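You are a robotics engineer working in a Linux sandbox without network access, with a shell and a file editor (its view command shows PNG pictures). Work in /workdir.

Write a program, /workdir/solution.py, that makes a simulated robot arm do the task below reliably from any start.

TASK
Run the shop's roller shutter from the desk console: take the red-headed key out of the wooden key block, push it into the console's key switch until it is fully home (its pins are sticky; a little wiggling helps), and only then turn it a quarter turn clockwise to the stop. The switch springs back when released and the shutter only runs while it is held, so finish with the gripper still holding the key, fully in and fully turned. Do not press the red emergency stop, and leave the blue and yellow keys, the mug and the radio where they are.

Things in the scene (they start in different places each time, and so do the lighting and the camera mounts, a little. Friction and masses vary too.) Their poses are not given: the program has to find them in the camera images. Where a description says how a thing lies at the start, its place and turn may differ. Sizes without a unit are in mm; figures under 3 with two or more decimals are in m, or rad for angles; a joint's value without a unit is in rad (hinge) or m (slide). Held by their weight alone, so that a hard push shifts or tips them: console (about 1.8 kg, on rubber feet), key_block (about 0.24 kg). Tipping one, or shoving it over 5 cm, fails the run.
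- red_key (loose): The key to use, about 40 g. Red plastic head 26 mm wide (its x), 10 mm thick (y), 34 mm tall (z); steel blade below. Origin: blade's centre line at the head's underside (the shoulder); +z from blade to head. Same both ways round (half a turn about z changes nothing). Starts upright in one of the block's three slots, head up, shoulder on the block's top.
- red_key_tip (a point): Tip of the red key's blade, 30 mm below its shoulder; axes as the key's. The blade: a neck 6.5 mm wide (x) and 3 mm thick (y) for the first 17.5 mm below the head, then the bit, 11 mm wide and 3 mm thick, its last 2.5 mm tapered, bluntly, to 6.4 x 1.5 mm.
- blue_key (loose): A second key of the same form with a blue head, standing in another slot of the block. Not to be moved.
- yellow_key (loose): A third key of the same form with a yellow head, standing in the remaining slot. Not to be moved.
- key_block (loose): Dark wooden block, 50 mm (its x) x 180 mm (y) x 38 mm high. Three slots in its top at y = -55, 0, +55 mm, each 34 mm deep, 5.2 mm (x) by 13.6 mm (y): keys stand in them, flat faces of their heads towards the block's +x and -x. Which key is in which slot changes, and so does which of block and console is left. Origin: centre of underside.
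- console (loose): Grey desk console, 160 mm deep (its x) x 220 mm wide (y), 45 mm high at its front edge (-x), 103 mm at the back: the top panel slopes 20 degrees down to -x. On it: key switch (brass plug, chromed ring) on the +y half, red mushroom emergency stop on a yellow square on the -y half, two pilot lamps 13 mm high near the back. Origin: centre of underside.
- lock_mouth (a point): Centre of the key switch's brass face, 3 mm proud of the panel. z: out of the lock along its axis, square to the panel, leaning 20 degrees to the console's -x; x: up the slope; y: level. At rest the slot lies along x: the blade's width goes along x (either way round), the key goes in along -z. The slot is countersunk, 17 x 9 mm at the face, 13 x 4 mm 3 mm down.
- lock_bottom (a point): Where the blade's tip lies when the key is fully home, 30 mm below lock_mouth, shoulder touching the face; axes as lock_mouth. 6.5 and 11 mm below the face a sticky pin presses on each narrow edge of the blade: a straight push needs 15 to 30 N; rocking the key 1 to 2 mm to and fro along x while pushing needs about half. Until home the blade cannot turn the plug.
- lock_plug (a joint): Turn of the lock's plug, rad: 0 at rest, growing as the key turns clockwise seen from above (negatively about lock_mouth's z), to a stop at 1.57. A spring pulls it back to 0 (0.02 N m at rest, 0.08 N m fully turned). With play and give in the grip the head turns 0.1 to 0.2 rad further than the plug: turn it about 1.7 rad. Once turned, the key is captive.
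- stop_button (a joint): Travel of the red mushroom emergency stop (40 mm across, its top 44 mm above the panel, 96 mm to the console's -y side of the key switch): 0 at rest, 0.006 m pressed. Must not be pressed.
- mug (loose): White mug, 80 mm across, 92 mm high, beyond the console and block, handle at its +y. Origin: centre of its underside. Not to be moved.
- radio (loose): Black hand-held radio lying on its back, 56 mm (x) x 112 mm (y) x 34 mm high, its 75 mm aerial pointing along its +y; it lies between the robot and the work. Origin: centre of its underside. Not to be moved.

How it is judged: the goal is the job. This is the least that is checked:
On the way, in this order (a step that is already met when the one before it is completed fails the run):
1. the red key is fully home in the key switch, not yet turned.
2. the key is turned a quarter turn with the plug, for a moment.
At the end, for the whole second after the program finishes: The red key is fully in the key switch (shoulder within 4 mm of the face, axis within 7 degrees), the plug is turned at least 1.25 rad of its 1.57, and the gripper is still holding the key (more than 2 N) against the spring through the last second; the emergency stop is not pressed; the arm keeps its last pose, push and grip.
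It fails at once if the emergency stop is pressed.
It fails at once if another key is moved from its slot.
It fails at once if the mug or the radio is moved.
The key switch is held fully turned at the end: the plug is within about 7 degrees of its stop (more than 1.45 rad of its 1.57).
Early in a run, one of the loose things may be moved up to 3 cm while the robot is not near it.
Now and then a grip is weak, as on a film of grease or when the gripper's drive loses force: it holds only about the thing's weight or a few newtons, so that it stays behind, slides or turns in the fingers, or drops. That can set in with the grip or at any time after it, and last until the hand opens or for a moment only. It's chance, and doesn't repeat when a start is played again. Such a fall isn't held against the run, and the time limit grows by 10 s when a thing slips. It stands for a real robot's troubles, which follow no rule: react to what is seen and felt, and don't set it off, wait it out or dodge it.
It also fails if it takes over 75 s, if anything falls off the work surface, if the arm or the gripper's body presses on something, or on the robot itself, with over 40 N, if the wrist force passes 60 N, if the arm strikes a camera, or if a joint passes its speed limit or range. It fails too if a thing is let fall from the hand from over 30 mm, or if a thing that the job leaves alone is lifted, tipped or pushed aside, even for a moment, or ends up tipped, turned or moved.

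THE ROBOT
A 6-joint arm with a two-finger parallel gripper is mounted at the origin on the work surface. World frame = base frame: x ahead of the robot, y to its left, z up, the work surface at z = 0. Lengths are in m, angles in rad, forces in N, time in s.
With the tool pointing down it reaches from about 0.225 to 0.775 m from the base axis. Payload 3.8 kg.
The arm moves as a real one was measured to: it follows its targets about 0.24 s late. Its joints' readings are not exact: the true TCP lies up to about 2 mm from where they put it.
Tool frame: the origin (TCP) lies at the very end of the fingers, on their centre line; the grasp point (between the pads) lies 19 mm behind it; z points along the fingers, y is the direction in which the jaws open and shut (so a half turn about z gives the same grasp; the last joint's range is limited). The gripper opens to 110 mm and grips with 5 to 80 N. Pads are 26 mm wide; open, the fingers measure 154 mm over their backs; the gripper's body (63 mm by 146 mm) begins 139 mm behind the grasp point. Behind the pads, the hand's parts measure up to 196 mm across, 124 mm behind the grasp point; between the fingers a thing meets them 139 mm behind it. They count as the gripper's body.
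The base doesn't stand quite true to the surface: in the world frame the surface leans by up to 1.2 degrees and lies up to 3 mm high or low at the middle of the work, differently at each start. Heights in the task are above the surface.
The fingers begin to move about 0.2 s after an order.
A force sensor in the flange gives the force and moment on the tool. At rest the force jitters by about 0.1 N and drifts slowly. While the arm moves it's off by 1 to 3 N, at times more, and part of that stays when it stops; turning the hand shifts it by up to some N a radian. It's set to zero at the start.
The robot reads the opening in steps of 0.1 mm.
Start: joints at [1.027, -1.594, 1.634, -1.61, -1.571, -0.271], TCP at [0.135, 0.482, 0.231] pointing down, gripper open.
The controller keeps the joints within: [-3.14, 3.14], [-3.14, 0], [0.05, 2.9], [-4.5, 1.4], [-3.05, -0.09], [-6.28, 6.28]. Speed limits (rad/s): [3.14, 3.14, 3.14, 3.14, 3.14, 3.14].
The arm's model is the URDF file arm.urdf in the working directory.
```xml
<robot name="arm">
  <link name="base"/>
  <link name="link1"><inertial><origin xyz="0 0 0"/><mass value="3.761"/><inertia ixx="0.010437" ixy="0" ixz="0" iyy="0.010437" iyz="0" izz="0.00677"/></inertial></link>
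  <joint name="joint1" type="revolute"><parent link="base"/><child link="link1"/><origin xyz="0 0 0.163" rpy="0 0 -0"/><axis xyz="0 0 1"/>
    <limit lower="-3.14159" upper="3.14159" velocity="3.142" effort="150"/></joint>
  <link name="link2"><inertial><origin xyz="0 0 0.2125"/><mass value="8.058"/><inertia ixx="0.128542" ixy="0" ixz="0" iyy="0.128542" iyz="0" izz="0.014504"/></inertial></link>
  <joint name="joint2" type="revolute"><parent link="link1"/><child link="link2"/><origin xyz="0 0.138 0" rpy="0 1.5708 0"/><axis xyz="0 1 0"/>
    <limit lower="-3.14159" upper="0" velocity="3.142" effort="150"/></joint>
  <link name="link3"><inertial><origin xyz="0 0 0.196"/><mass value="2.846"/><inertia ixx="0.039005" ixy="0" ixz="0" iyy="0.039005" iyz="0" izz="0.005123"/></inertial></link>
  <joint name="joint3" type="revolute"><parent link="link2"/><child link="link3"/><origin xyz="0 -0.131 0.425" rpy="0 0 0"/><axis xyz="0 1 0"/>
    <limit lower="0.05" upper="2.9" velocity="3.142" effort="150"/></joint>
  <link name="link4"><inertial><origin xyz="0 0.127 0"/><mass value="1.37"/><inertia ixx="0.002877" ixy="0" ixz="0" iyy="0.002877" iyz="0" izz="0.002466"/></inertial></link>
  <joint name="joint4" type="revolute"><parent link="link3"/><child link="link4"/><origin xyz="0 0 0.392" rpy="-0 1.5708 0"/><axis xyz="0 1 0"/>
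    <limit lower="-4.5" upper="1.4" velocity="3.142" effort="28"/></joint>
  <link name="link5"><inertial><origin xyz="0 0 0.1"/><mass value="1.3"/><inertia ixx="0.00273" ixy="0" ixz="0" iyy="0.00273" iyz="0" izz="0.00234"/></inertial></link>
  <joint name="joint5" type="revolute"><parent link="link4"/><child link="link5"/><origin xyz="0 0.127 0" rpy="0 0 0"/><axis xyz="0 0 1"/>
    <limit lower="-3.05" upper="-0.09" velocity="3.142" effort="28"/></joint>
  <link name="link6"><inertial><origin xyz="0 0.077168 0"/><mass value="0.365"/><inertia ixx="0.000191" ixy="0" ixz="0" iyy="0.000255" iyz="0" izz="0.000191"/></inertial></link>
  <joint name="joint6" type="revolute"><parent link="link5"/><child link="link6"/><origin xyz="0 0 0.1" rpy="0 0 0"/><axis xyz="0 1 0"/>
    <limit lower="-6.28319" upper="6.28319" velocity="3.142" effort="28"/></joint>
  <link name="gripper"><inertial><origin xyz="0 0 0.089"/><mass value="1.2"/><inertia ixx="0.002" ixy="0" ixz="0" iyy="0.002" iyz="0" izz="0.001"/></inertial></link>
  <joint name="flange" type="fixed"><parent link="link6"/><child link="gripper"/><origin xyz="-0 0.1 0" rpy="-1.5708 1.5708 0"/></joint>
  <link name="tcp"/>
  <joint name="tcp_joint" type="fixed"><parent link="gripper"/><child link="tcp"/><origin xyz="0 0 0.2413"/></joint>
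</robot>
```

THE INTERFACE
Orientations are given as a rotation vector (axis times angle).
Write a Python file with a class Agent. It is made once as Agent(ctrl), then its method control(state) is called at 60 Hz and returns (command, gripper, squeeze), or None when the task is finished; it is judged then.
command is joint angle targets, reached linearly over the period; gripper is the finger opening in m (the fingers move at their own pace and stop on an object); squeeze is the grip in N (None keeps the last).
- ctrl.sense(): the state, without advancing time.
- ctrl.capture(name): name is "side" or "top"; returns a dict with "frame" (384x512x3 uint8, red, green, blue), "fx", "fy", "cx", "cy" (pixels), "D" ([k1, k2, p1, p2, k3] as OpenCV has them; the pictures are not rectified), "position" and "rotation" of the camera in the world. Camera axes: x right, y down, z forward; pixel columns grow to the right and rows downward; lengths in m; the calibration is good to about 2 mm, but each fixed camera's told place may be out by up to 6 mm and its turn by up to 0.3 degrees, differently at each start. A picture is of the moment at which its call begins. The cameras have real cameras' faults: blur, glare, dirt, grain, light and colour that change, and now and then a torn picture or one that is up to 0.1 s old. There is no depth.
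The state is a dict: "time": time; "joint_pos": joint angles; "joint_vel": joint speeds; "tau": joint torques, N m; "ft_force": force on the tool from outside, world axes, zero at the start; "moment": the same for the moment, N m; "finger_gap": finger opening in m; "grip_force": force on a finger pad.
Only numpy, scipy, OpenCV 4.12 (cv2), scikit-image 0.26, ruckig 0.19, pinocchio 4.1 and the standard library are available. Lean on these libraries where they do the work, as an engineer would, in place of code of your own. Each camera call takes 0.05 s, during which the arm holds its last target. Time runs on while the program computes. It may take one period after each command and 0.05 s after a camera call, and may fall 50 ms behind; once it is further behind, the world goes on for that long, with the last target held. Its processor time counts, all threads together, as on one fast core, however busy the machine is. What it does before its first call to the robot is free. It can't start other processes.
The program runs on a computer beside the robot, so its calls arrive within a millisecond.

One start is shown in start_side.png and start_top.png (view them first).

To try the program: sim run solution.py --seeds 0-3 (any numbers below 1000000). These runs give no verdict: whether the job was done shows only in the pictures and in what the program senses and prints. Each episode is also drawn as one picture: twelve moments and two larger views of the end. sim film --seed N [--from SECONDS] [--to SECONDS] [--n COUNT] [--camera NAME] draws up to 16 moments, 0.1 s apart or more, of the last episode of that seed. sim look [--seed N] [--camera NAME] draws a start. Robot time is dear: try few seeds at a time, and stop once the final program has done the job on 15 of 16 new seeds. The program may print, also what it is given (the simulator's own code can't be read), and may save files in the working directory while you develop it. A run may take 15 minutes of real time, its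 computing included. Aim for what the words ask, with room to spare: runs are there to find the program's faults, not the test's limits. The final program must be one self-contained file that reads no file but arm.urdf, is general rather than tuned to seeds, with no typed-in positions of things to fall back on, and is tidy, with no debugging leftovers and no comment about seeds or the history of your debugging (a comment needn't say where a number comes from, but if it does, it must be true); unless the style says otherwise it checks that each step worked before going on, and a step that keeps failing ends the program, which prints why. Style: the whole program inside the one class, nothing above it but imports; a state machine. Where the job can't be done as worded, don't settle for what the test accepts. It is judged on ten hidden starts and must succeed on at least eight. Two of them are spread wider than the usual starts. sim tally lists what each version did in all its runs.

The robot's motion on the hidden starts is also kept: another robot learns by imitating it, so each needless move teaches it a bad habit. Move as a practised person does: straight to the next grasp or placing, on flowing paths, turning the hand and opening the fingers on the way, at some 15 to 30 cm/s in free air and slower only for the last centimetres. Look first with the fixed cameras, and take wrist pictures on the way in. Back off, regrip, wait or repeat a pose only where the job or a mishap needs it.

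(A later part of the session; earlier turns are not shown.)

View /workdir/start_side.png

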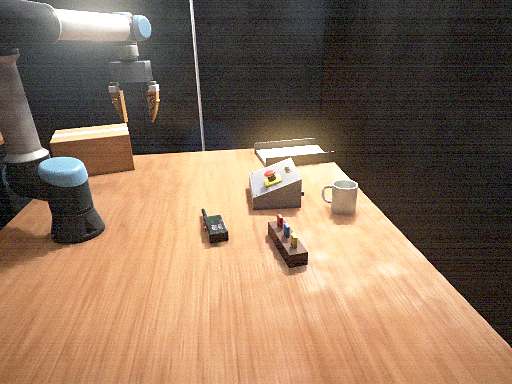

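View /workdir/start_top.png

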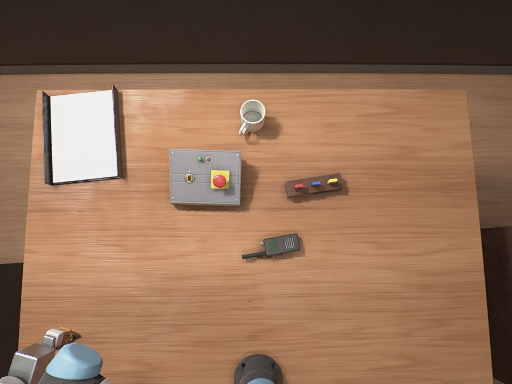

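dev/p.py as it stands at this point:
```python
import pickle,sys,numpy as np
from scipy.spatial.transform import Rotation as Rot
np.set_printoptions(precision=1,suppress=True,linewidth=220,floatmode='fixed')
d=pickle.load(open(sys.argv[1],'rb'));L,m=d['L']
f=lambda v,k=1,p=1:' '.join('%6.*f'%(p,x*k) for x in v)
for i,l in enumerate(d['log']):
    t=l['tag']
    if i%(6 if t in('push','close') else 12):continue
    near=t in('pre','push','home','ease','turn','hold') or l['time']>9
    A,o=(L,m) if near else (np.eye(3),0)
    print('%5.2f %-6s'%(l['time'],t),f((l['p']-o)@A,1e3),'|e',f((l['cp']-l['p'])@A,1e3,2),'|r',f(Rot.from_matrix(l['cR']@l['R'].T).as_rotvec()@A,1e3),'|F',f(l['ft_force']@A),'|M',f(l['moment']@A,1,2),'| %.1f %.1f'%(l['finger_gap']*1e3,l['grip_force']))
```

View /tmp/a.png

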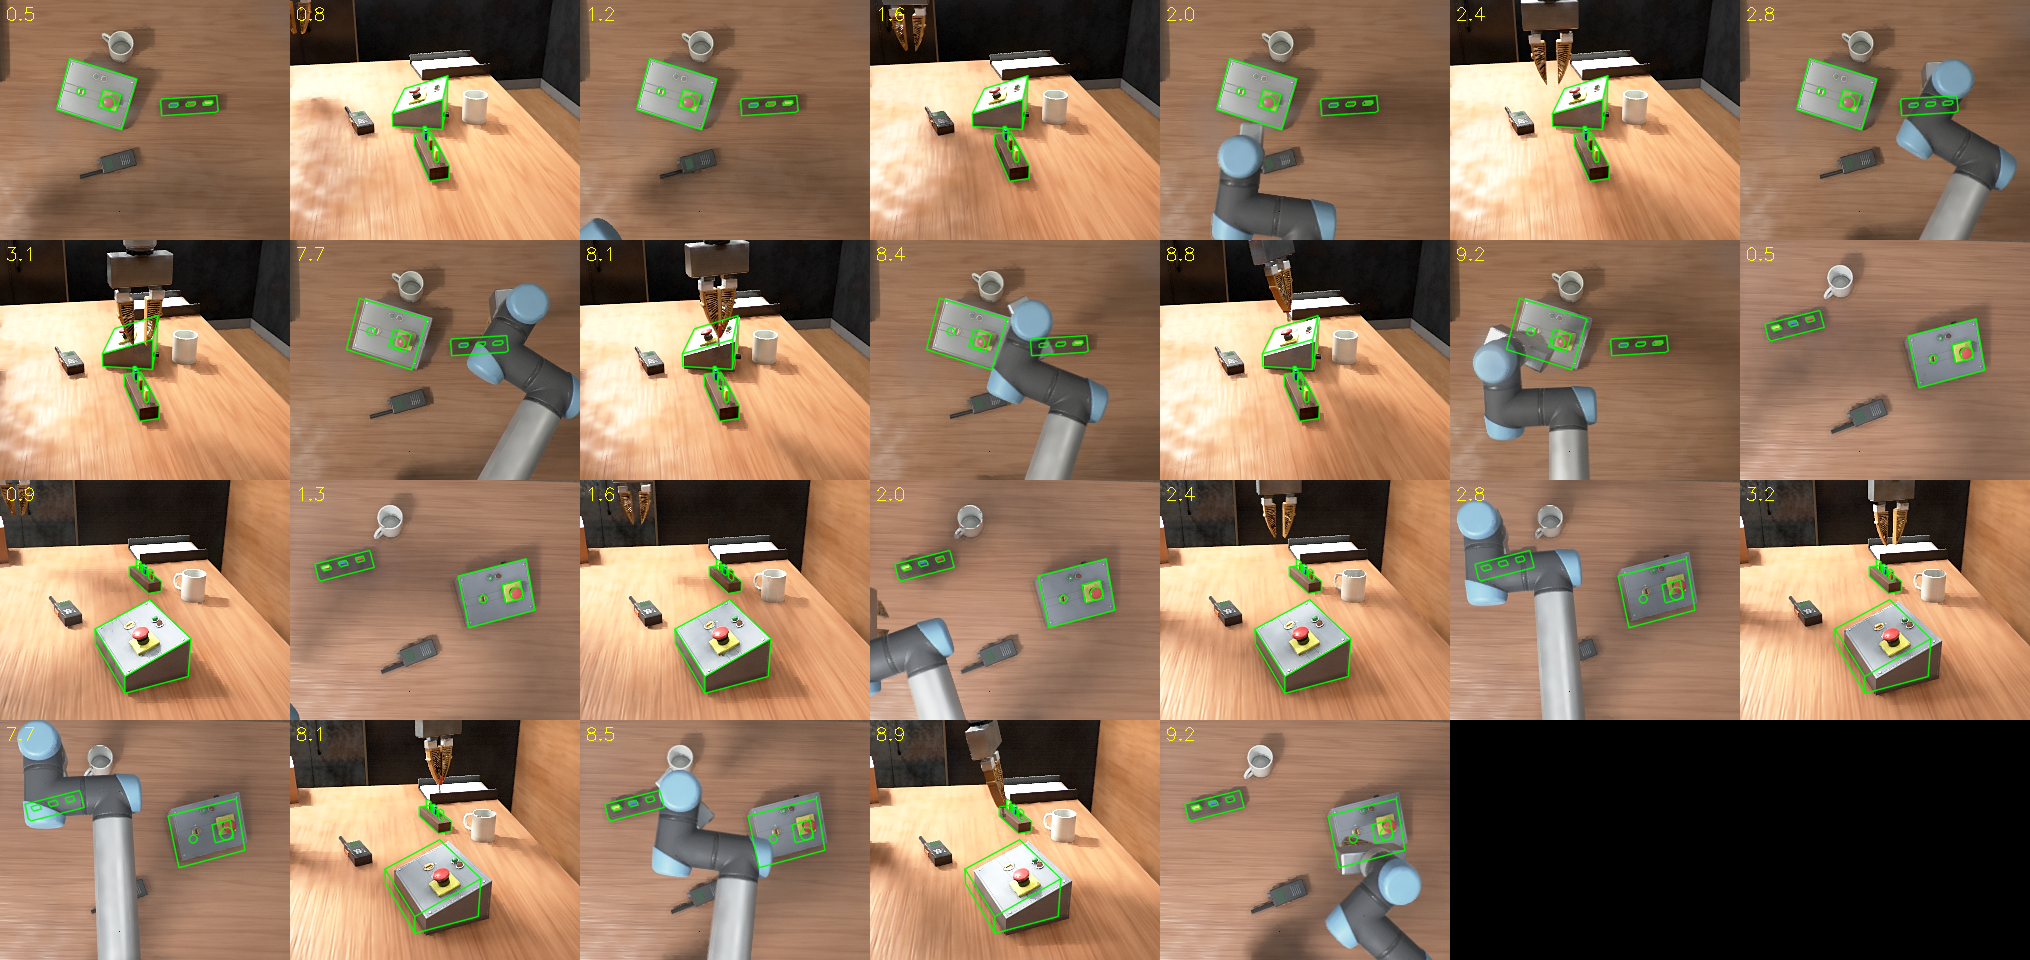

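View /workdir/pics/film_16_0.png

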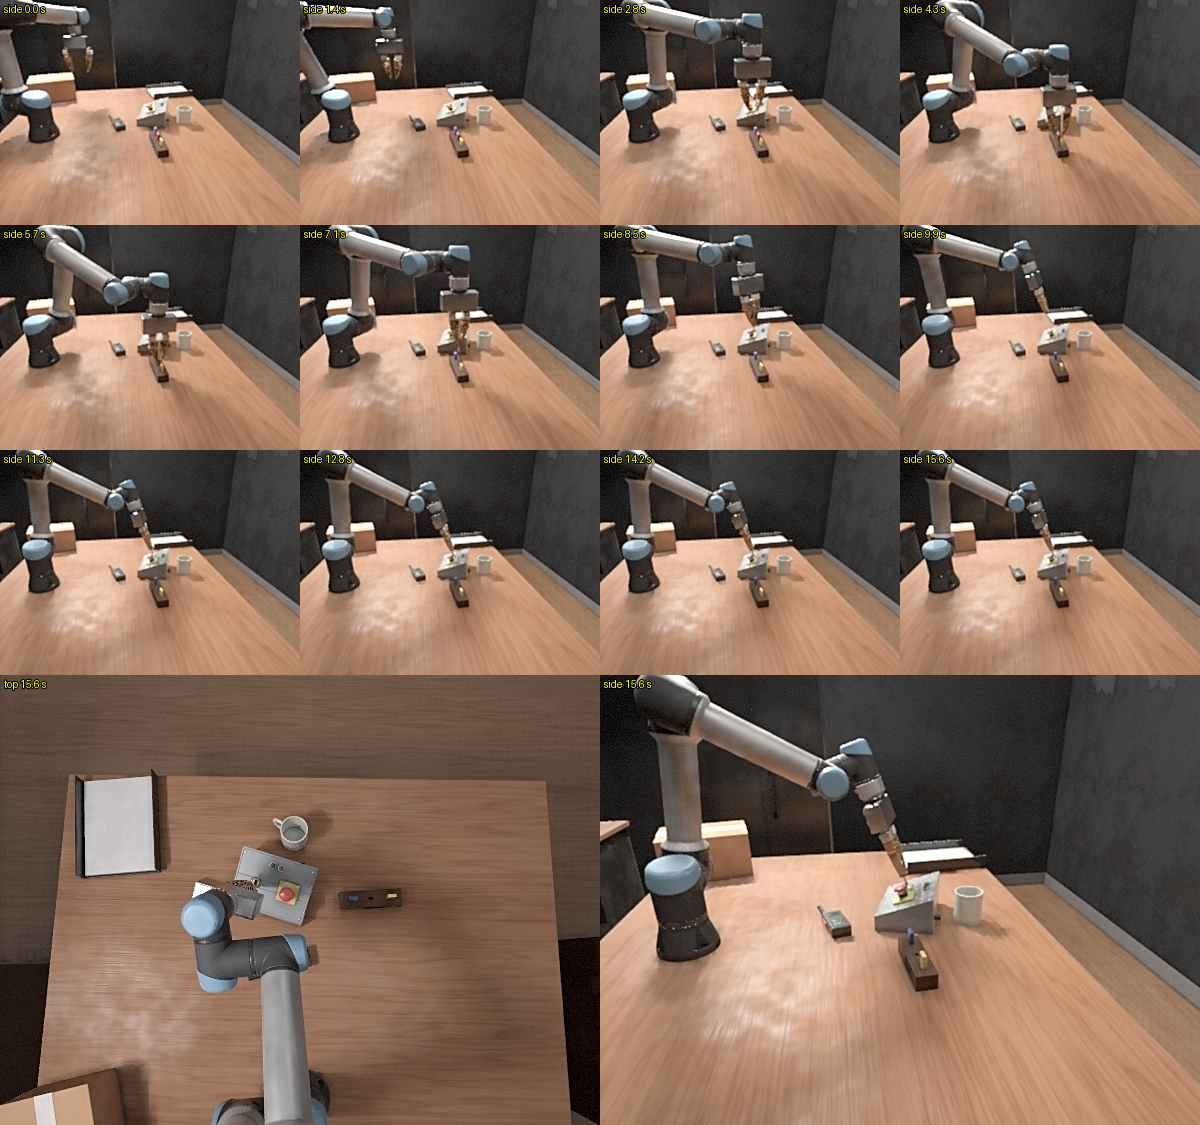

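```bash
cd /workdir; cat > dev/id.py <<'E'
import pickle,numpy as np
from scipy.optimize import least_squares
from scipy.signal import lfilter
np.set_printoptions(precision=3,suppress=True,linewidth=200)
for f in('585','536'):
    L=pickle.load(open(f'data/exp{f}.pkl','rb'))['log']
    t=np.array([l['time'] for l in L]);q=np.array([l['joint_pos'] for l in L]);c=np.array([l['cq'] for l in L]);v=np.array([l['joint_vel'] for l in L])
    k=(t>3.25)&(t<7.6);T=np.arange(0,9,.001)
    tt=np.ravel(np.c_[t,t+1/60-1e-4]);
    for j in(1,2,3):
        u=np.interp(T,tt,np.ravel(np.c_[np.r_[c[0,j],c[:-1,j]],c[:,j]]))-c[0,j]
        def r(x):
            y=u
            for tau in x[1:]: a=np.exp(-.001/tau);y=lfilter([1-a],[1,-a],y)
            return np.interp(t[k]-x[0],T,y)+c[0,j]-q[k,j]
        o=least_squares(r,[.05,.12,.04],bounds=(1e-3,1));print(j,o.x,o.fun.std()*1e3)
    i=np.searchsorted(t,1.45);print(np.c_[t,v[:,0]][i:i+30].T)
    print([ (round(l['time'],2),l['finger_gap'],l['grip_force']) for l in L if l['tag']=='close'][:24])
    i=np.searchsorted(t,14);print(L[i]['tau'],L[i-200]['tau'],(c-q)[i]*1e3)
E
python dev/id.py
```

```text
1 [0.053 0.123 0.056] 0.055097346201535384
2 [0.047 0.125 0.06 ] 0.023477975881548888
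3 [0.037 0.12  0.075] 0.014556183779421437
[[ 1.45   1.467  1.483  1.5    1.517  1.533  1.55   1.567  1.583  1.6    1.667  1.683  1.7    1.717  1.733  1.75   1.767  1.783  1.8    1.817  1.833  1.85   1.867  1.883  1.9    1.917  1.933  1.95
   1.967  1.983]
 [-1.2   -1.222 -1.241 -1.256 -1.27  -1.279 -1.287 -1.294 -1.299 -1.303 -1.264 -1.206 -1.135 -1.096 -1.144 -1.19  -1.222 -1.239 -1.244 -1.242 -1.232 -1.22  -1.201 -1.182 -1.159 -1.135 -1.11  -1.084
  -1.059 -1.032]]
[(4.93, 0.032010000000000004, 0.0), (4.95, 0.032010000000000004, 0.0), (4.97, 0.032010000000000004, 0.0), (4.98, 0.032010000000000004, 0.0), (5.0, 0.032010000000000004, 0.0), (5.02, 0.032010000000000004, 0.0), (5.03, 0.032010000000000004, 0.0), (5.05, 0.032010000000000004, 0.0), (5.07, 0.032010000000000004, 0.0), (5.08, 0.032010000000000004, 0.0), (5.1, 0.032010000000000004, 0.0), (5.12, 0.032010000000000004, 0.0), (5.13, 0.032010000000000004, 0.0), (5.15, 0.03036, 0.0), (5.17, 0.02717, 0.0), (5.18, 0.02288, 0.0), (5.2, 0.01782, 0.0), (5.22, 0.01254, 0.0), (5.23, 0.00891, 16.442156732082367), (5.25, 0.0077, 59.999498605466215), (5.27, 0.0077, 60.00004737532436), (5.28, 0.0077, 59.999958931402944), (5.3, 0.0077, 59.999979140848154), (5.32, 0.0077, 60.00004103934771)]
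[ -3.964 -11.107 -13.419  -1.845  -0.237  -0.002] [ -0.014 -29.118 -23.95   -3.545  -0.351   0.01 ] [-0.598  2.715  1.471  1.608  0.071  0.022]
1 [0.059 0.124 0.049] 0.06849073494034673
2 [0.047 0.125 0.06 ] 0.027764296256185525
3 [0.037 0.12  0.075] 0.02126358566107143
[[ 1.45   1.467  1.483  1.5    1.517  1.533  1.55   1.567  1.583  1.6    1.617  1.633  1.65   1.717  1.733  1.75   1.767  1.783  1.8    1.817  1.833  1.85   1.867  1.883  1.9    1.917  1.933  1.95
   1.967  1.983]
 [-0.622 -0.639 -0.652 -0.661 -0.667 -0.671 -0.674 -0.677 -0.678 -0.678 -0.677 -0.676 -0.674 -0.648 -0.616 -0.58  -0.556 -0.576 -0.603 -0.621 -0.632 -0.636 -0.637 -0.634 -0.629 -0.623 -0.616 -0.607
  -0.598 -0.588]]
[(4.98, 0.032010000000000004, 0.0), (5.0, 0.032010000000000004, 0.0), (5.02, 0.032010000000000004, 0.0), (5.03, 0.032010000000000004, 0.0), (5.05, 0.032010000000000004, 0.0), (5.07, 0.032010000000000004, 0.0), (5.08, 0.032010000000000004, 0.0), (5.1, 0.032010000000000004, 0.0), (5.12, 0.032010000000000004, 0.0), (5.13, 0.032010000000000004, 0.0), (5.15, 0.032010000000000004, 0.0), (5.17, 0.032010000000000004, 0.0), (5.18, 0.032010000000000004, 0.0), (5.2, 0.03036, 0.0), (5.22, 0.02717, 0.0), (5.23, 0.02288, 0.0), (5.25, 0.01782, 0.0), (5.27, 0.01254, 0.8000701479613781), (5.28, 0.00891, 16.264476478099823), (5.3, 0.0077, 59.99659982662706), (5.32, 0.0077, 59.99627835750289), (5.33, 0.0077, 59.99628191904776), (5.35, 0.0077, 59.99619565693138), (5.37, 0.0077, 59.996165292504884)]
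[ 4.649 -3.831 -7.326  0.195  0.991  0.001] [ -0.298 -23.103 -24.579  -3.159   0.844  -0.037] [0.81  3.238 2.633 2.537 0.153 0.06 ]
```

```bash
cd /workdir; cat > solution.py <<'E'
import itertools
from collections import Counter, deque

import cv2
import numpy as np
import pinocchio as pin
from ruckig import InputParameter, Ruckig, Trajectory


class Agent:
    """Takes the red key from its block, pushes it home in the console's switch and holds it turned.

    A state machine: each state is a generator that yields once per control period and returns
    the name of the next state. Nominally: survey, reach, grasp, carry, enter, push, turn, hold.
    """

    # The scene. Figures that the task does not give were measured in the cameras' pictures.
    SLOPE = np.radians(20)
    PANEL = pin.SE3(pin.exp3(np.array([0, -SLOPE, 0])), np.array([0, 0, 0.074]))
    LOCK = np.array([-0.005, 0.048, 0.003])         # panel frame
    STOP = np.array([-0.005, -0.048, 0.036])        # the mushroom's rim, panel frame
    BLOCK_TOP, SLOT_PITCH, BLADE = 0.038, 0.055, 0.030
    FOOT_RADIUS, COLUMN_RADIUS = 0.0755, 0.058      # the robot's own base, a mark for both cameras
    WORK_MIDDLE = np.array([0.5, 0.0])              # where the surface's height is reckoned

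    # What the pictures are fitted for: each camera's error (shift, turn), the surface (height and
    # two slopes), x, y and yaw of console and block; and how far each is expected to be from zero.
    PART = {"top": slice(0, 6), "side": slice(6, 12), "surface": slice(12, 15),
            "console": slice(15, 18), "block": slice(18, 21)}
    SPREAD = np.array(2 * ([0.003] * 3 + [0.0024] * 3) + [0.002, 0.010, 0.010] + [1.0] * 6)

    # Motion and grip.
    PERIOD = 1 / 60
    LEAD = 0.12             # targets are sent this much ahead, which halves the arm's lag
    LAG = 0.12              # the lag that is left
    CRUISE = 0.28
    CLEAR = 0.16            # height at which nothing on the desk is in the way
    OPENING, SQUEEZE = 0.036, 60.0
    FINGER_CLEARANCE = 0.010    # from the fingertips to the key's shoulder
    UP = np.array([0.0, 0.0, 1.0])
    HALF_TURN = pin.SE3(np.diag([-1.0, -1.0, 1.0]), np.zeros(3))
    # The key's tip in the tool frame, held by its flat faces.
    USUAL_HOLD = pin.SE3(np.diag([1.0, -1.0, -1.0]), UP * (FINGER_CLEARANCE + BLADE))
    MAX_VISITS = 4

    def __init__(self, ctrl):
        self.ctrl = ctrl
        self.model = pin.buildModelFromUrdf("arm.urdf")
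        self.data = self.model.createData()
        self.tcp_frame = self.model.getFrameId("tcp")
        self.scene = np.zeros(len(self.SPREAD))
        self.doubt = {}             # covariance of the console's and the block's x, y, yaw
        self.slots = []             # the keys' colours, from the block's -y to its +y
        self.next_look = None       # (camera, bodies), taken at the start of the next period
        self.held = self.USUAL_HOLD
        self.wrenches = deque(maxlen=12)
        self.zero = np.zeros(6)
        self.visits = Counter()
        self.dt = self.PERIOD
        self.read(ctrl.sense())
        self.joints = self.state["joint_pos"].copy()
        self.target = self.tool.copy()
        self.opening = self.state["finger_gap"]
        self.phase, self.steps = "survey", self.survey()

    # ------------------------------------------------------------------ control loop

    def control(self, state):
        before = self.now
        if self.next_look:
            self.track(*self.next_look)
            self.next_look, state = None, self.ctrl.sense()
        self.read(state)
        self.dt = float(np.clip(self.now - before, self.PERIOD, 0.1))
        while self.phase:
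            try:
                next(self.steps)
                return self.command(), self.opening, self.SQUEEZE
            except StopIteration as end:
                self.switch(end.value)
        return None

    def switch(self, phase):
        self.visits[phase] += 1
        if phase and self.visits[phase] > self.MAX_VISITS:
            phase = self.give_up(f"'{phase}' was tried {self.MAX_VISITS} times without success")
        self.phase = phase
        if phase:
            self.steps = getattr(self, phase)()

    def report(self, text):
        print(f"{self.now:5.1f} s, {self.phase}: {text}")

    def give_up(self, why):
        self.report(f"giving up: {why}")

    def read(self, state):
        self.state, self.now = state, state["time"]
        self.tool = self.forward(state["joint_pos"])
        self.wrenches.append(np.r_[state["ft_force"], state["moment"]])

    def tare(self):
        self.zero = np.mean(self.wrenches, axis=0)

    def felt(self, frame):
        """Force and moment on the tool since the last tare, in a frame's axes."""
        wrench = np.mean(list(self.wrenches)[-2:], axis=0) - self.zero
        return wrench[:3] @ frame.rotation, wrench[3:] @ frame.rotation

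    def holding(self):
        return self.state["finger_gap"] > 0.005

    # ------------------------------------------------------------------ kinematics and paths

    def forward(self, joints):
        pin.framesForwardKinematics(self.model, self.data, joints)
        return self.data.oMf[self.tcp_frame].copy()

    def inverse(self, pose, joints, rounds=3):
        for _ in range(rounds):
            at = self.forward(joints)
            J = pin.computeFrameJacobian(self.model, self.data, joints, self.tcp_frame, pin.LOCAL_WORLD_ALIGNED)
            error = np.r_[pose.translation - at.translation, pin.log3(pose.rotation @ at.rotation.T)]
            joints = joints + np.linalg.solve(J.T @ J + 1e-5 * np.eye(6), J.T @ error)
        return joints

    def command(self):
        joints = self.inverse(self.target, self.joints)
        speed, self.joints = (joints - self.joints) / self.dt, joints
        return joints + speed * (self.LEAD + (0.025 if self.next_look else 0))

    @staticmethod
    def shifted(pose, shift):
        return pin.SE3(pose.rotation, pose.translation + shift)

    @staticmethod
    def spin(angle):
        return pin.SE3(pin.exp3(np.array([0.0, 0.0, angle])), np.zeros(3))

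    def nearer_way(self, pose_for):
        """Of the two ways round that a thing can be met, the one that turns the hand less."""
        return max((pin.SE3.Identity(), self.HALF_TURN),
                   key=lambda way: np.trace(pose_for(way).rotation.T @ self.target.rotation))

    @staticmethod
    def profile(length, speed, braking, end_speed=0.0, push=0.7, jerk=5.0):
        """A jerk-limited run over a length."""
        ask, plan = InputParameter(1), Trajectory(1)
        ask.target_position = [length]
        ask.target_velocity = [min(end_speed, speed, np.sqrt(0.2 * push * length))]
        ask.max_velocity, ask.max_jerk = [speed], [jerk]
        ask.max_acceleration, ask.min_acceleration = [push], [-braking]
        Ruckig(1).calculate(ask, plan)
        return plan

    @staticmethod
    def rounded(corners, straight):
        """Points on a line through corners, rounded except for a straight stretch at either end."""
        points, t = [corners[0]], np.linspace(0, 1, 25)[:, None]
        legs = np.diff(corners, axis=0)
        lengths = np.linalg.norm(legs, axis=1) + 1e-9
        room = np.minimum(lengths / 2, 0.15)
        room[[0, -1]] = np.clip(lengths[[0, -1]] - straight, 0, 0.15)
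        cuts = legs * (room / lengths)[:, None]
        for corner, before, after in zip(corners[1:-1], cuts, cuts[1:]):
            points.extend(corner - (1 - t) ** 2 * before + t ** 2 * after)
        return np.array(points + [corners[-1]])

    def travel(self, goal_of, vias=(), straight=(0.0, 0.0), speed=CRUISE, end_speed=0.0, watch=()):
        """Move the tool past vias to a goal, watching the bodies named and bending the path if the
        goal moves. The hand turns between the straight ends. Yields the distance still to go."""
        start, planned = self.target.copy(), goal_of()
        points = self.rounded(np.array([start.translation, *vias, planned.translation]), straight)
        marks = np.r_[0, np.cumsum(np.linalg.norm(np.diff(points, axis=0), axis=1) + 1e-9)]
        length, turn = marks[-1], pin.log3(planned.rotation @ start.rotation.T)
        free = max(length - sum(straight), length / 4)
        begin = min(straight[0], length - free)
        speed = min(speed, 1.2 * free / (np.linalg.norm(turn) + 1e-9))
        plan = self.profile(length, speed, 0.3, end_speed)
        cameras, look_time = itertools.cycle(("top", "side")), self.now + 0.4
        clock, left, bend, bend_rate = 0.0, length, np.zeros(6), np.zeros(6)
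        while clock < plan.duration:
            goal = goal_of()
            behind = np.r_[goal.translation - planned.translation, pin.log3(goal.rotation @ planned.rotation.T)] - bend
            for _ in range(round(self.dt / self.PERIOD)):
                bend_rate += (49 * behind - 14 * bend_rate) * self.PERIOD
                bend += bend_rate * self.PERIOD
            allowed = 0.002 + 0.3 * max(left - straight[1], 0)
            clock += self.dt / (1 + (np.linalg.norm(behind[:3]) / allowed) ** 4)
            done = plan.at_time(min(clock, plan.duration))[0][0]
            left, share = length - done, np.clip((done - begin) / free, 0, 1)
            share = share ** 2 * (3 - 2 * share)
            self.target = pin.SE3(pin.exp3(share * bend[3:]) @ pin.exp3(share * turn) @ start.rotation,
                                  np.array([np.interp(done, marks, c) for c in points.T]) + share * bend[:3])
            if watch and self.now >= look_time and left > straight[1]:
                views = (next(cameras), next(cameras), next(cameras))[:2]
                camera = next((c for c in views if self.in_view(watch[0], c)), None)
                self.next_look, look_time = camera and (camera, watch), self.now + 0.45
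            yield left

    def move_by(self, shift, speed=0.1):
        goal = self.shifted(self.target, shift)
        yield from self.travel(lambda: goal, speed=speed)

    def wait(self, seconds):
        until = self.now + seconds
        while self.now < until:
            yield

    # ------------------------------------------------------------------ states

    def survey(self):
        """Find console and keys, and correct both cameras against each other and the robot's base."""
        for _ in range(6):
            top, side = self.picture("top"), self.picture("side")
            self.scene[:] = 0
            block, console = self.find_block(top), self.find_console(top)
            if block is not None and console is not None:
                self.scene[self.PART["console"]] = console
                self.scene[self.PART["block"]], self.slots = block
                bodies = ["console", "block"]
                scene = self.fit(self.scene, bodies, [top], bodies, (3, 2))[0]
                scene = self.fit(scene, bodies + ["surface"], [top], self.PART, (5, 2))[0]
                scene, _, support = self.fit(scene, bodies + ["surface", "column"], [top, side], self.PART, (5, 3, 2))
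                if min(support[body, "top"] for body in bodies) > 0.5 and support["console", "side"] > 0.4:
                    self.scene = scene
                    self.doubt = {body: np.diag([0.0004, 0.0004, 0.004]) ** 2 for body in bodies}
                    self.cameras = {"top": top, "side": side}
                    yield
                    return "reach"
            yield from self.wait(0.2)
        return self.give_up("console and keys were not found in the pictures")

    def reach(self):
        """Come down over the red key with the jaws either side of its flat faces."""
        self.held, self.opening = self.USUAL_HOLD, self.OPENING
        way = self.nearer_way(lambda way: self.key_in_block() * way * self.held.inverse())

        def goal():
            return self.key_in_block() * way * self.held.inverse()

        above = np.r_[goal().translation[:2], self.CLEAR + 0.02]
        yield from self.travel(goal, [above], (0.0, 0.045), watch=("block", "console"))
        return "grasp"

    def grasp(self):
        """Close on the key; the fingers' delay lets the arm settle."""
        self.opening = 0.0
        for camera in ("top", "side"):
            self.next_look = camera, ("console",)
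            yield
        until = self.now + 0.8
        while self.state["grip_force"] < 0.8 * self.SQUEEZE and self.now < until:
            yield
        if not 0.005 < self.state["finger_gap"] < 0.013:
            return self.give_up("no key between the fingers")
        return "carry"

    def carry(self):
        """Draw the key out and swing it over to just above the lock, in line with it."""
        way = self.nearer_way(lambda way: self.mouth() * way * self.held.inverse())

        def at_height(height):
            return self.mouth() * pin.SE3(way.rotation, self.UP * height) * self.held.inverse()

        lifted = np.r_[self.target.translation[:2], self.CLEAR + 0.04]
        for _ in self.travel(lambda: at_height(0.008), [lifted, at_height(0.095).translation], (0.06, 0.035),
                             end_speed=0.025, watch=("console",)):
            if not self.holding():
                return self.give_up("key lost")
            yield
        return "enter"

    def press(self, mouth, limit, speed, sideways=(0.0, 0.0), give=0.001):
        """One period of pushing the key down the lock's axis, slowing as the force nears the limit
        and giving way to side forces. Returns the tip's depth and the force."""
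        force = self.felt(mouth)[0]
        side = force[:2] - np.clip(force[:2], -1, 1)
        down = np.clip(0.0006 * (limit - force[2]), -0.02, speed)
        velocity = np.r_[np.clip(give * side, -0.012, 0.012) + sideways, -down]
        self.target = self.shifted(self.target, mouth.rotation @ velocity * self.dt)
        return -mouth.actInv(self.tool * self.held).translation[2], force

    def enter(self):
        """Lower the blade into the countersunk slot, as far as the first pin."""
        mouth = self.mouth()
        self.tare()
        while True:
            depth, force = self.press(mouth, 34, 0.02)
            if depth > 0.0045:
                return "push"
            if force[2] > 8:
                return self.give_up("face")
            yield

    def push(self):
        """Push the key past the pins, rocking it while they resist, until the shoulder is on the face."""
        mouth, start, rock, phase = self.mouth(), self.now, 0.0, 0.0
        while self.now < start + 8:
            sway = 0.0012 * rock * np.sin(phase)
            depth, force = self.press(mouth, 32, 0.016)
            if depth > 0.028 and force[2] > 20:
                return "turn"
            rock += np.clip(float(force[2] > 8 and depth < 0.024) - rock, -3 * self.dt, 5 * self.dt)
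            phase += 2 * np.pi * 2 * self.dt
            self.target = self.shifted(self.target, mouth.rotation[:, 0] * (0.0012 * rock * np.sin(phase) - sway))
            yield
        return self.give_up("stuck")

    def turn(self):
        mouth = self.mouth()
        for _ in range(30):
            self.press(mouth, 8, 0.01)
            yield
        plan, clock, angle = self.profile(1.85, 1.3, 2.0, push=5, jerk=40), 0.0, 0.0
        while clock < plan.duration:
            clock += self.dt
            step = plan.at_time(min(clock, plan.duration))[0][0] - angle
            angle += step
            self.target = self.target * self.held * self.spin(-step) * self.held.inverse()
            if self.felt(mouth)[1][2] > 0.6:
                break
            yield
        return "hold"

    def hold(self):
        yield from self.wait(0.5)

    # ------------------------------------------------------------------ scene geometry

    def pose_of(self, body, scene):
        if body == "column":
            return pin.SE3.Identity()
        height, *slopes = scene[self.PART["surface"]]
        x, y, yaw = (0, 0, 0) if body == "surface" else scene[self.PART[body]]
        lean = pin.exp3(np.array([slopes[1], -slopes[0], 0]))
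        return pin.SE3(lean, np.array([x, y, height + ([x, y] - self.WORK_MIDDLE) @ slopes])) * self.spin(yaw)

    def mouth(self):
        return self.pose_of("console", self.scene) * self.PANEL * pin.SE3(np.eye(3), self.LOCK)

    def key_in_block(self):
        """The pose of the red key's tip when the key stands in its slot."""
        tip = np.array([0, self.SLOT_PITCH * (self.red_slot() - 1), self.BLOCK_TOP - self.BLADE])
        return self.pose_of("block", self.scene) * self.shifted(self.spin(np.pi / 2), tip)

    def red_slot(self):
        return self.slots.index("red")

    @staticmethod
    def placed(pose, points):
        return points @ pose.rotation.T + pose.translation

    # ------------------------------------------------------------------ cameras

    def picture(self, name):
        shot = self.ctrl.capture(name)
        return {"name": name, "image": shot["frame"].astype(np.float32), "D": np.asarray(shot["D"], float),
                "K": np.array([[shot["fx"], 0, shot["cx"]], [0, shot["fy"], shot["cy"]], [0, 0, 1]]),
                "pose": pin.SE3(pin.exp3(np.asarray(shot["rotation"], float)), np.asarray(shot["position"], float))}

    def eye(self, shot, scene):
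        error = scene[self.PART[shot["name"]]]
        return pin.SE3(pin.exp3(error[3:]) @ shot["pose"].rotation, shot["pose"].translation + error[:3])

    def project(self, shot, scene, points):
        local = self.placed(self.eye(shot, scene).inverse(), points.reshape(-1, 3))
        pixels = cv2.projectPoints(local, np.zeros(3), np.zeros(3), shot["K"], shot["D"])[0]
        return pixels.reshape(*points.shape[:-1], 2)

    def unproject(self, shot, pixels, plane):
        """Where the rays through pixels meet the x-y plane of a pose."""
        eye, normal = self.eye(shot, self.scene), plane.rotation[:, 2]
        flat = cv2.undistortPoints(np.reshape(pixels, (-1, 1, 2)).astype(float), shot["K"], shot["D"])[:, 0]
        rays = np.c_[flat, np.ones(len(flat))] @ eye.rotation.T
        return eye.translation + rays * ((plane.translation - eye.translation) @ normal / (rays @ normal))[:, None]

    def level(self, height):
        """The plane at a height above the surface."""
        return self.shifted(self.pose_of("surface", self.scene), self.UP * height)

    def hidden(self, shot, points):
        """Which points the arm, taken as a chain of balls, hides from a camera."""
        tool = self.forward(self.state["joint_pos"])
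        chain = np.array([self.data.oMi[i].translation for i in range(2, 7)] + [tool.act(-0.17 * self.UP)])
        balls = np.r_[np.linspace(chain[:-1], chain[1:], 8).reshape(-1, 3),
                      self.placed(tool, np.outer([-0.12, -0.09, -0.06, -0.03, -0.01], self.UP))]
        radii = np.r_[np.full(len(balls) - 5, 0.075), 0.065, 0.05, 0.04, 0.035, 0.03]
        eye = self.eye(shot, self.scene).translation
        rays, balls = points - eye, balls - eye
        along = np.clip(rays @ balls.T / np.sum(rays ** 2, axis=1)[:, None], 0, 1)
        return np.any(np.linalg.norm(along[..., None] * rays[:, None] - balls, axis=2) < radii, axis=1)

    def in_view(self, body, camera):
        corners = np.array([[x, y, 0.05] for x in (-0.03, 0.03) for y in (-0.08, 0, 0.08)])
        return self.hidden(self.cameras[camera], self.placed(self.pose_of(body, self.scene), corners)).mean() < 0.4

    @staticmethod
    def colour(rgb, name):
        """How much of a colour there is; wood scores low on all of them."""
        r, g, b = rgb[..., 0], rgb[..., 1], rgb[..., 2]
        return {"red": lambda: np.minimum(r - g, r - 2 * g + b), "yellow": lambda: np.minimum(2 * g - r - b, r - b),
                "blue": lambda: b - r, "brass": lambda: r - b, "grey": lambda: b - 0.3 * r, "dark": lambda: -r}[name]()

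    def contrast(self, inner, outer, names):
        """How much more of each row's colour there is inside an edge than outside it."""
        result = np.empty(inner.shape[:-1])
        for name in set(names):
            a, b = inner[names == name], outer[names == name]
            result[names == name] = (np.linalg.norm(a - b, axis=-1) if name == "any"
                                     else self.colour(a, name) - self.colour(b, name))
        return result

    @staticmethod
    def sample(image, pixels, how=cv2.INTER_LINEAR):
        values = cv2.remap(image, pixels.reshape(len(pixels), -1, 2).astype(np.float32), None, how)
        return values.reshape(pixels.shape[:-1] + image.shape[2:])

    # ------------------------------------------------------------------ finding things

    def spots(self, shot, name, size, height, count):
        """The strongest spots of a colour and a size (pixels) within reach: places and strengths."""
        amount = self.colour(shot["image"], name)
        amount = cv2.GaussianBlur(amount, (0, 0), size) - cv2.blur(amount, (int(8 * size) + 1,) * 2)
        v, u = np.nonzero(amount == cv2.dilate(amount, np.ones((7, 7))))
        places = self.unproject(shot, np.c_[u, v], self.level(height))[:, :2]
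        reach = np.linalg.norm(places, axis=1)
        strength = amount[v, u] * (reach > 0.2) * (reach < 0.9) * (places[:, 0] > 0.1)
        return [(places[i], strength[i]) for i in np.argsort(-strength)[:count] if strength[i] > 4]

    def find_block(self, shot):
        """Three coloured heads in a row: the block's x, y, yaw and the order of the colours."""
        names, best, result = ("red", "blue", "yellow"), 0, None
        for heads in itertools.product(*(self.spots(shot, n, 1.3, self.BLOCK_TOP + 0.026, 6) for n in names)):
            places = np.array([place for place, _ in heads])
            order = np.argsort(places[:, np.ptp(places, axis=0).argmax()])
            a, b, c = places[order]
            misfit = np.hypot(np.linalg.norm(c - a) - 2 * self.SLOT_PITCH, np.linalg.norm(a + c - 2 * b))
            score = np.prod([strength for _, strength in heads]) * np.exp(-0.5 * (misfit / 0.008) ** 2)
            if misfit < 0.02 and score > best:
                best = score
                result = np.r_[places.mean(axis=0), np.arctan2(a[0] - c[0], c[1] - a[1])], [names[i] for i in order]
        return result

    def find_console(self, shot):
        """A big red spot with a grey panel round it: the console's x, y, yaw."""
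        stop, along = self.PANEL.act(self.STOP), np.linspace(-0.9, 0.9, 12)
        rim = np.array([p for s in (-1, 1) for t in along for p in ([s, t, 0], [t, s, 0])])
        rims = self.placed(self.PANEL, np.array([rim * [0.085 + d, 0.11 + d, 0] for d in (-0.008, 0.008)]))
        grey, best, result = self.colour(shot["image"], "blue"), 0, None
        for place, strength in self.spots(shot, "red", 4, stop[2], 3):
            for yaw in np.arange(-1.5, 1.5, 0.04):
                pose = self.shifted(self.spin(yaw), np.r_[place - self.spin(yaw).act(stop)[:2], 0])
                inside, outside = self.sample(grey, self.project(shot, self.scene, self.placed(pose, rims))).mean(axis=1)
                if strength * (inside - outside) > best:
                    best, result = strength * (inside - outside), np.r_[pose.translation[:2], yaw]
        return result

    def track(self, camera, bodies):
        """Take a picture and update the poses of those bodies that show well enough in it."""
        shot = self.picture(camera)
        for body in bodies:
            part = self.PART[body]
            self.doubt[body] += np.diag([0.0002, 0.0002, 0.002]) ** 2
            if not self.in_view(body, camera):
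                continue
            scene, doubt, support = self.fit(self.best_shift(body, shot), [body], [shot], [body], (2.5, 1.5))
            doubt = 2 * doubt[part, part]
            if support[body, camera] < 0.55 or np.trace(doubt[:2, :2]) > 0.003 ** 2:
                continue
            change = scene[part] - self.scene[part]
            if change @ np.linalg.solve(doubt + self.doubt[body], change) > 16:
                self.doubt[body] += np.diag([0.02, 0.02, 0.1]) ** 2
            gain = self.doubt[body] @ np.linalg.inv(self.doubt[body] + doubt)
            self.scene[part] += gain @ change
            self.doubt[body] -= gain @ self.doubt[body]

    def best_shift(self, body, shot):
        """The scene with a body slid and turned to where its outline best matches a picture."""
        part, edges = self.PART[body], self.edges_in(body, shot, self.scene)
        slides = np.linspace(-0.036, 0.036, 19)
        tries = np.array(list(itertools.product(slides, slides, (-0.12, -0.06, 0, 0.06, 0.12))))
        middle, rates = self.seen_at(edges, self.scene), []
        for nudge in 1e-4 * np.eye(len(self.scene))[part]:
            rates.append((self.seen_at(edges, self.scene + nudge) - middle) / 1e-4)
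        pixels = middle[:, None] + tries @ np.stack(rates, axis=1)
        image, across = cv2.GaussianBlur(shot["image"], (0, 0), 0.7), 1.5 * edges["normal"][:, None]
        contrast = self.contrast(self.sample(image, pixels - across), self.sample(image, pixels + across), edges["names"])
        scene = self.scene.copy()
        scene[part] += tries[np.sum(contrast / (np.abs(contrast) + 25), axis=0).argmax()]
        return scene

    # ------------------------------------------------------------------ fitting outlines

    @staticmethod
    def box_edges(corners, eye, creases=False):
        """The edges that outline a six-faced solid (corners: 2 x 2 x 2 x 3) as seen from eye."""
        centre, seen = corners.mean(axis=(0, 1, 2)), {}
        for axis, end in itertools.product(range(3), range(2)):
            face = corners.take(end, axis)
            normal = pin.skew(face[1, 0] - face[0, 0]) @ (face[0, 1] - face[0, 0])
            seen[axis, end] = normal @ (face[0, 0] - centre) * (normal @ (eye - face[0, 0])) > 0
        return [corners.take(j, b).take(i, a) for (a, i), (b, j) in itertools.combinations(seen, 2)
                if a != b and (seen[a, i] != seen[b, j] or creases and seen[a, i])]

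    def outline(self, body, eye, from_top):
        """Short pieces of a body's outline: two ends, a point inside, the colour inside, error in pixels."""
        cube = np.array(list(itertools.product((-1, 1), (-1, 1), (0, 1))), float).reshape(2, 2, 2, 3)
        pieces = []

        def add(edges, inside, name, error):
            for a, b in edges:
                cuts = np.linspace(a, b, 2 + int(np.linalg.norm(b - a) / 0.035))
                pieces.extend((s, t, inside, name, error) for s, t in itertools.pairwise(cuts))

        def add_box(corners, name, error, creases=False):
            add(self.box_edges(corners, eye, creases), corners.mean(axis=(0, 1, 2)), name, error)

        def add_arc(pose, radius, name, error, angles=np.linspace(0, 2 * np.pi, 13)):
            arc = self.placed(pose, radius * np.c_[np.cos(angles), np.sin(angles), 0 * angles])
            add(itertools.pairwise(arc), pose.translation, name, error)

        if body == "console":
            case = cube * [0.08, 0.11, 1]
            case[..., 2] *= self.PANEL.translation[2] + case[..., 0] * np.tan(self.SLOPE)
            if from_top:
                add(itertools.pairwise(case[[0, 0, 1, 1, 0], [0, 1, 1, 0, 0], 1]), self.PANEL.translation, "grey", 0.4)
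                add_arc(self.PANEL * pin.SE3(np.eye(3), self.STOP), 0.02, "red", 0.4)
                add_arc(self.PANEL * pin.SE3(np.eye(3), self.LOCK), 0.012, "brass", 0.6)
                add_box(self.placed(self.PANEL, cube * [0.0285, 0.0285, 0.008] + self.STOP * [1, 1, 0]), "yellow", 0.6)
            else:
                add_box(case, "any", 0.6, creases=True)
        elif body == "block":
            add_box(cube * [0.025, 0.09, self.BLOCK_TOP], "dark", 0.7)
            for slot, name in enumerate(self.slots):
                head = cube * [0.004, 0.012, 0.033] + [0, self.SLOT_PITCH * (slot - 1), self.BLOCK_TOP]
                add_box(head, name, 0.5 if from_top else 0.7)
        elif body == "surface":     # where the robot's foot meets it
            add_arc(pin.SE3.Identity(), self.FOOT_RADIUS, "dark", 0.5,
                    np.arctan2(eye[1], eye[0]) + np.linspace(-1.5, 1.5, 19))
        else:
            flank = self.COLUMN_RADIUS * np.cross(self.UP, eye) / np.linalg.norm(eye[:2])
            add([(flank + 0.105 * self.UP, flank + 0.165 * self.UP)], 0.13 * self.UP, "dark", 50 if from_top else 0.5)
        return pieces

    def edges_in(self, body, shot, scene):
        """The pieces of a body's outline that a picture should show."""
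        pose = self.pose_of(body, scene)
        pieces = self.outline(body, pose.actInv(self.eye(shot, scene).translation), shot["name"] == "top")
        *points, names, errors = (np.array(column) for column in zip(*pieces))
        a, b, inside = self.project(shot, scene, self.placed(pose, np.array(points)))
        length, middle, local = np.linalg.norm(b - a, axis=1), (a + b) / 2, (points[0] + points[1]) / 2
        normal = (b - a)[:, ::-1] * [1, -1] / length[:, None]
        normal *= np.sign(np.sum(normal * (middle - inside), axis=1))[:, None]
        shown = (length > 2) & np.all((middle > 4) & (middle < np.subtract(shot["image"].shape[1::-1], 5)), axis=1)
        if body in ("console", "block"):
            shown &= ~self.hidden(shot, self.placed(pose, local))
        return {"body": body, "shot": shot, "points": local[shown], "along": (b - a)[shown],
                "normal": normal[shown], "names": names[shown], "errors": errors[shown]}

    def seen_at(self, edges, scene):
        return self.project(edges["shot"], scene, self.placed(self.pose_of(edges["body"], scene), edges["points"]))

    def measure(self, edges, scene, span):
        """Look up to span pixels across each piece for the real edge: its offset, and whether there is one."""
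        steps = np.arange(-span - 1, span + 1.1, 0.25)
        grid = (self.seen_at(edges, scene)[:, None, None] + steps[:, None] * edges["normal"][:, None, None]
                + np.linspace(-0.35, 0.35, 6)[:, None, None] * edges["along"][:, None, None])
        profile = self.sample(edges["shot"]["image"], grid, cv2.INTER_CUBIC).mean(axis=1)
        contrast = self.contrast(profile[:, :-6], profile[:, 6:], edges["names"])
        peak = contrast[:, 1:-1].argmax(axis=1) + 1
        before, at, after = (contrast[np.arange(len(peak)), peak + k] for k in (-1, 0, 1))
        found = (at > 8) & (at >= np.maximum(before, after))
        return (steps[peak + 3] + 0.125 * (before - after) / np.minimum(before - 2 * at + after, -1e-6)) * found, found

    def fit(self, scene, bodies, shots, free, spans):
        """Robustly fit the free parts of the scene to the bodies' edges. Returns the scene, its
        covariance, and for each body and camera the share of the outline that agrees."""
        prior, nudges = np.diag(self.SPREAD ** -2.0), 1e-5 * np.eye(len(scene))
        pulled = np.zeros(len(scene))
        for part in {"top", "side", "surface"} & set(free):
            pulled[self.PART[part]] = 1
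        for span in spans:
            rows, labels = [np.zeros((0, len(scene) + 3))], []
            for body, shot in itertools.product(bodies, shots):
                edges = self.edges_in(body, shot, scene)
                if len(edges["points"]):
                    middle, J = self.seen_at(edges, scene), np.zeros((len(edges["points"]), len(scene)))
                    for part in {shot["name"], "surface", body} & set(free):
                        for i in range(len(scene))[self.PART[part]]:
                            J[:, i] = np.sum((self.seen_at(edges, scene + nudges[i]) - middle) * edges["normal"], 1) / 1e-5
                    rows.append(np.column_stack([J, edges["errors"], *self.measure(edges, scene, span)]))
                    labels += [(body, shot["name"])] * len(J)
            rows = np.vstack(rows)
            J, (errors, offsets, found), step = rows[:, :-3], rows[:, -3:].T, np.zeros(len(scene))
            for scale in (2 * span, span, 1.5, 1.5, 1.5):
                weights = found / (errors ** 2 + ((offsets - J @ step) / scale) ** 2)
                H = J.T * weights @ J + prior
                step = np.linalg.solve(H, J.T * weights @ offsets - prior @ (pulled * scene))
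            scene = scene + step
        agreeing = Counter(itertools.compress(labels, found * (np.abs(offsets - J @ step) < 0.8)))
        support = Counter({label: agreeing[label] / max(count, 15) for label, count in Counter(labels).items()})
        return scene, np.linalg.inv(H), support
E
cat > dev/log_tail.py <<'E'


import pickle, time, os
Base = Agent
class Agent(Base):
    def __init__(s, ctrl):
        s.log=[]; s.shots=[]; s.events=[]
        super().__init__(ctrl)
    def picture(s,name):
        shot=super().picture(name)
        s.shots.append(dict(name=name,frame=shot['image'].astype(np.uint8),K=shot['K'],D=shot['D'],pose=shot['pose'].homogeneous,time=s.now,state=s.state,scene=s.scene.copy(),phase=s.phase,held=s.held.homogeneous))
        return shot
    def track(s,c,b):
        a=s.scene.copy(); super().track(c,b); d=(s.scene-a)[15:]*1e3
        if np.abs(d[[0,1,3,4]]).max()>1.5: print('  %.1f %s moved'%(s.now,c),d.round(1))
    def switch(s,p):
        s.events.append('%s@%.1f'%(p,s.now)); super().switch(p)
    def control(s,st):
        try: out=super().control(st)
        except Exception:
            import traceback; print(traceback.format_exc()); out=None
        m=s.mouth()
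        s.log.append(dict(s.state,tag=s.phase or 'end',tip=m.actInv(s.tool*s.held).homogeneous,ctip=m.actInv(s.target*s.held).homogeneous,tool=s.tool.homogeneous,F=s.felt(m)[0],M=s.felt(m)[1],opening=s.opening))
        if out is None or len(s.log)%300==0:
            name='r%d'%int(s.shots[0]['pose'][0,3]*1e5) if s.shots else 'r'
            pickle.dump(dict(log=s.log,shots=s.shots,scene=s.scene,slots=s.slots),open('/workdir/data/%s.pkl'%name,'wb'))
        if out is None:
            print(name,' '.join(s.events))
            P=[l for l in s.log if l['tag']=='push']
            if P: print('  tip',(s.log[-1]['tip'][:3,3]*1e3).round(1),'at push end',(P[-1]['tip'][:3,3]*1e3).round(1),'F',s.log[-1]['F'].round(1),'Mz %.2f gap %.1f grip %.0f'%(s.log[-1]['M'][2],s.state['finger_gap']*1e3,s.state['grip_force']))
        return out
E
cat > dev/run.sh <<'E'
#!/bin/bash
cd /workdir; cat solution.py dev/log_tail.py $2 > dev/logged.py; sim run dev/logged.py --seeds $1 | grep -v -E "printed:|drawn" | sed 's/(forces smoothed.*limit)//'
E
chmod +x dev/run.sh
cat > dev/p.py <<'E'
import pickle,sys,numpy as np
d=pickle.load(open('/workdir/data/%s.pkl'%sys.argv[1],'rb'));t0,t1,n=map(float,sys.argv[2:5])
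f=lambda v,k=1,p=1:' '.join('%6.*f'%(p,x*k) for x in v)
L=d['log']
for i,l in enumerate(L):
    if i%n or not t0<=l['time']<=t1:continue
    a=lambda T:np.arctan2(T[1,0],T[0,0])
    v=np.linalg.norm(l['tool'][:3,3]-L[i-1]['tool'][:3,3])/max(l['time']-L[i-1]['time'],1e-3)
    print('%5.2f %-6s'%(l['time'],l['tag']),f(l['tip'][:3,3],1e3),'v%4.0f'%(v*1e3),'|e',f((l['ctip']-l['tip'])[:3,3],1e3),'|a %5.2f'%a(l['tip']),'|F',f(l['F']),'|M',f(l['M'],1,2),'t6 %5.2f'%l['tau'][5],'| %.1f %.1f'%(l['finger_gap']*1e3,l['grip_force']))
E
dev/run.sh 0-1
```

```text
seed 0: ran (13.45 s)
  peaks : {'wrist_N': 28.69, 'joint_speed': 0.41}
      4.0 top moved [  2.8 -17.   -4.7   0.    0.    0. ]
    r38368 reach@0.1 grasp@4.0 carry@4.3 enter@6.8 push@7.6 turn@9.2 hold@11.7 None@12.2
      tip [  1.    1.8 -30.1] at push end [  1.4   1.5 -30.4] F [14.5 14.5  6.8] Mz 0.21 gap 7.7 grip 60
seed 1: ran (13.12 s, 0.06 s of it while the program computed)
  peaks : {'wrist_N': 28.79, 'joint_speed': 0.63}
      2.4 side moved [ 23.1 -10.    0.1   0.    0.    0. ]
    r40268 reach@0.2 grasp@3.3 carry@3.7 enter@6.5 push@7.2 turn@8.9 hold@11.3 None@11.8
      tip [  1.   -1.2 -30.7] at push end [  0.2  -2.  -30.9] F [ 6.6 -9.5  6.8] Mz 0.07 gap 7.7 grip 60
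2 run
```

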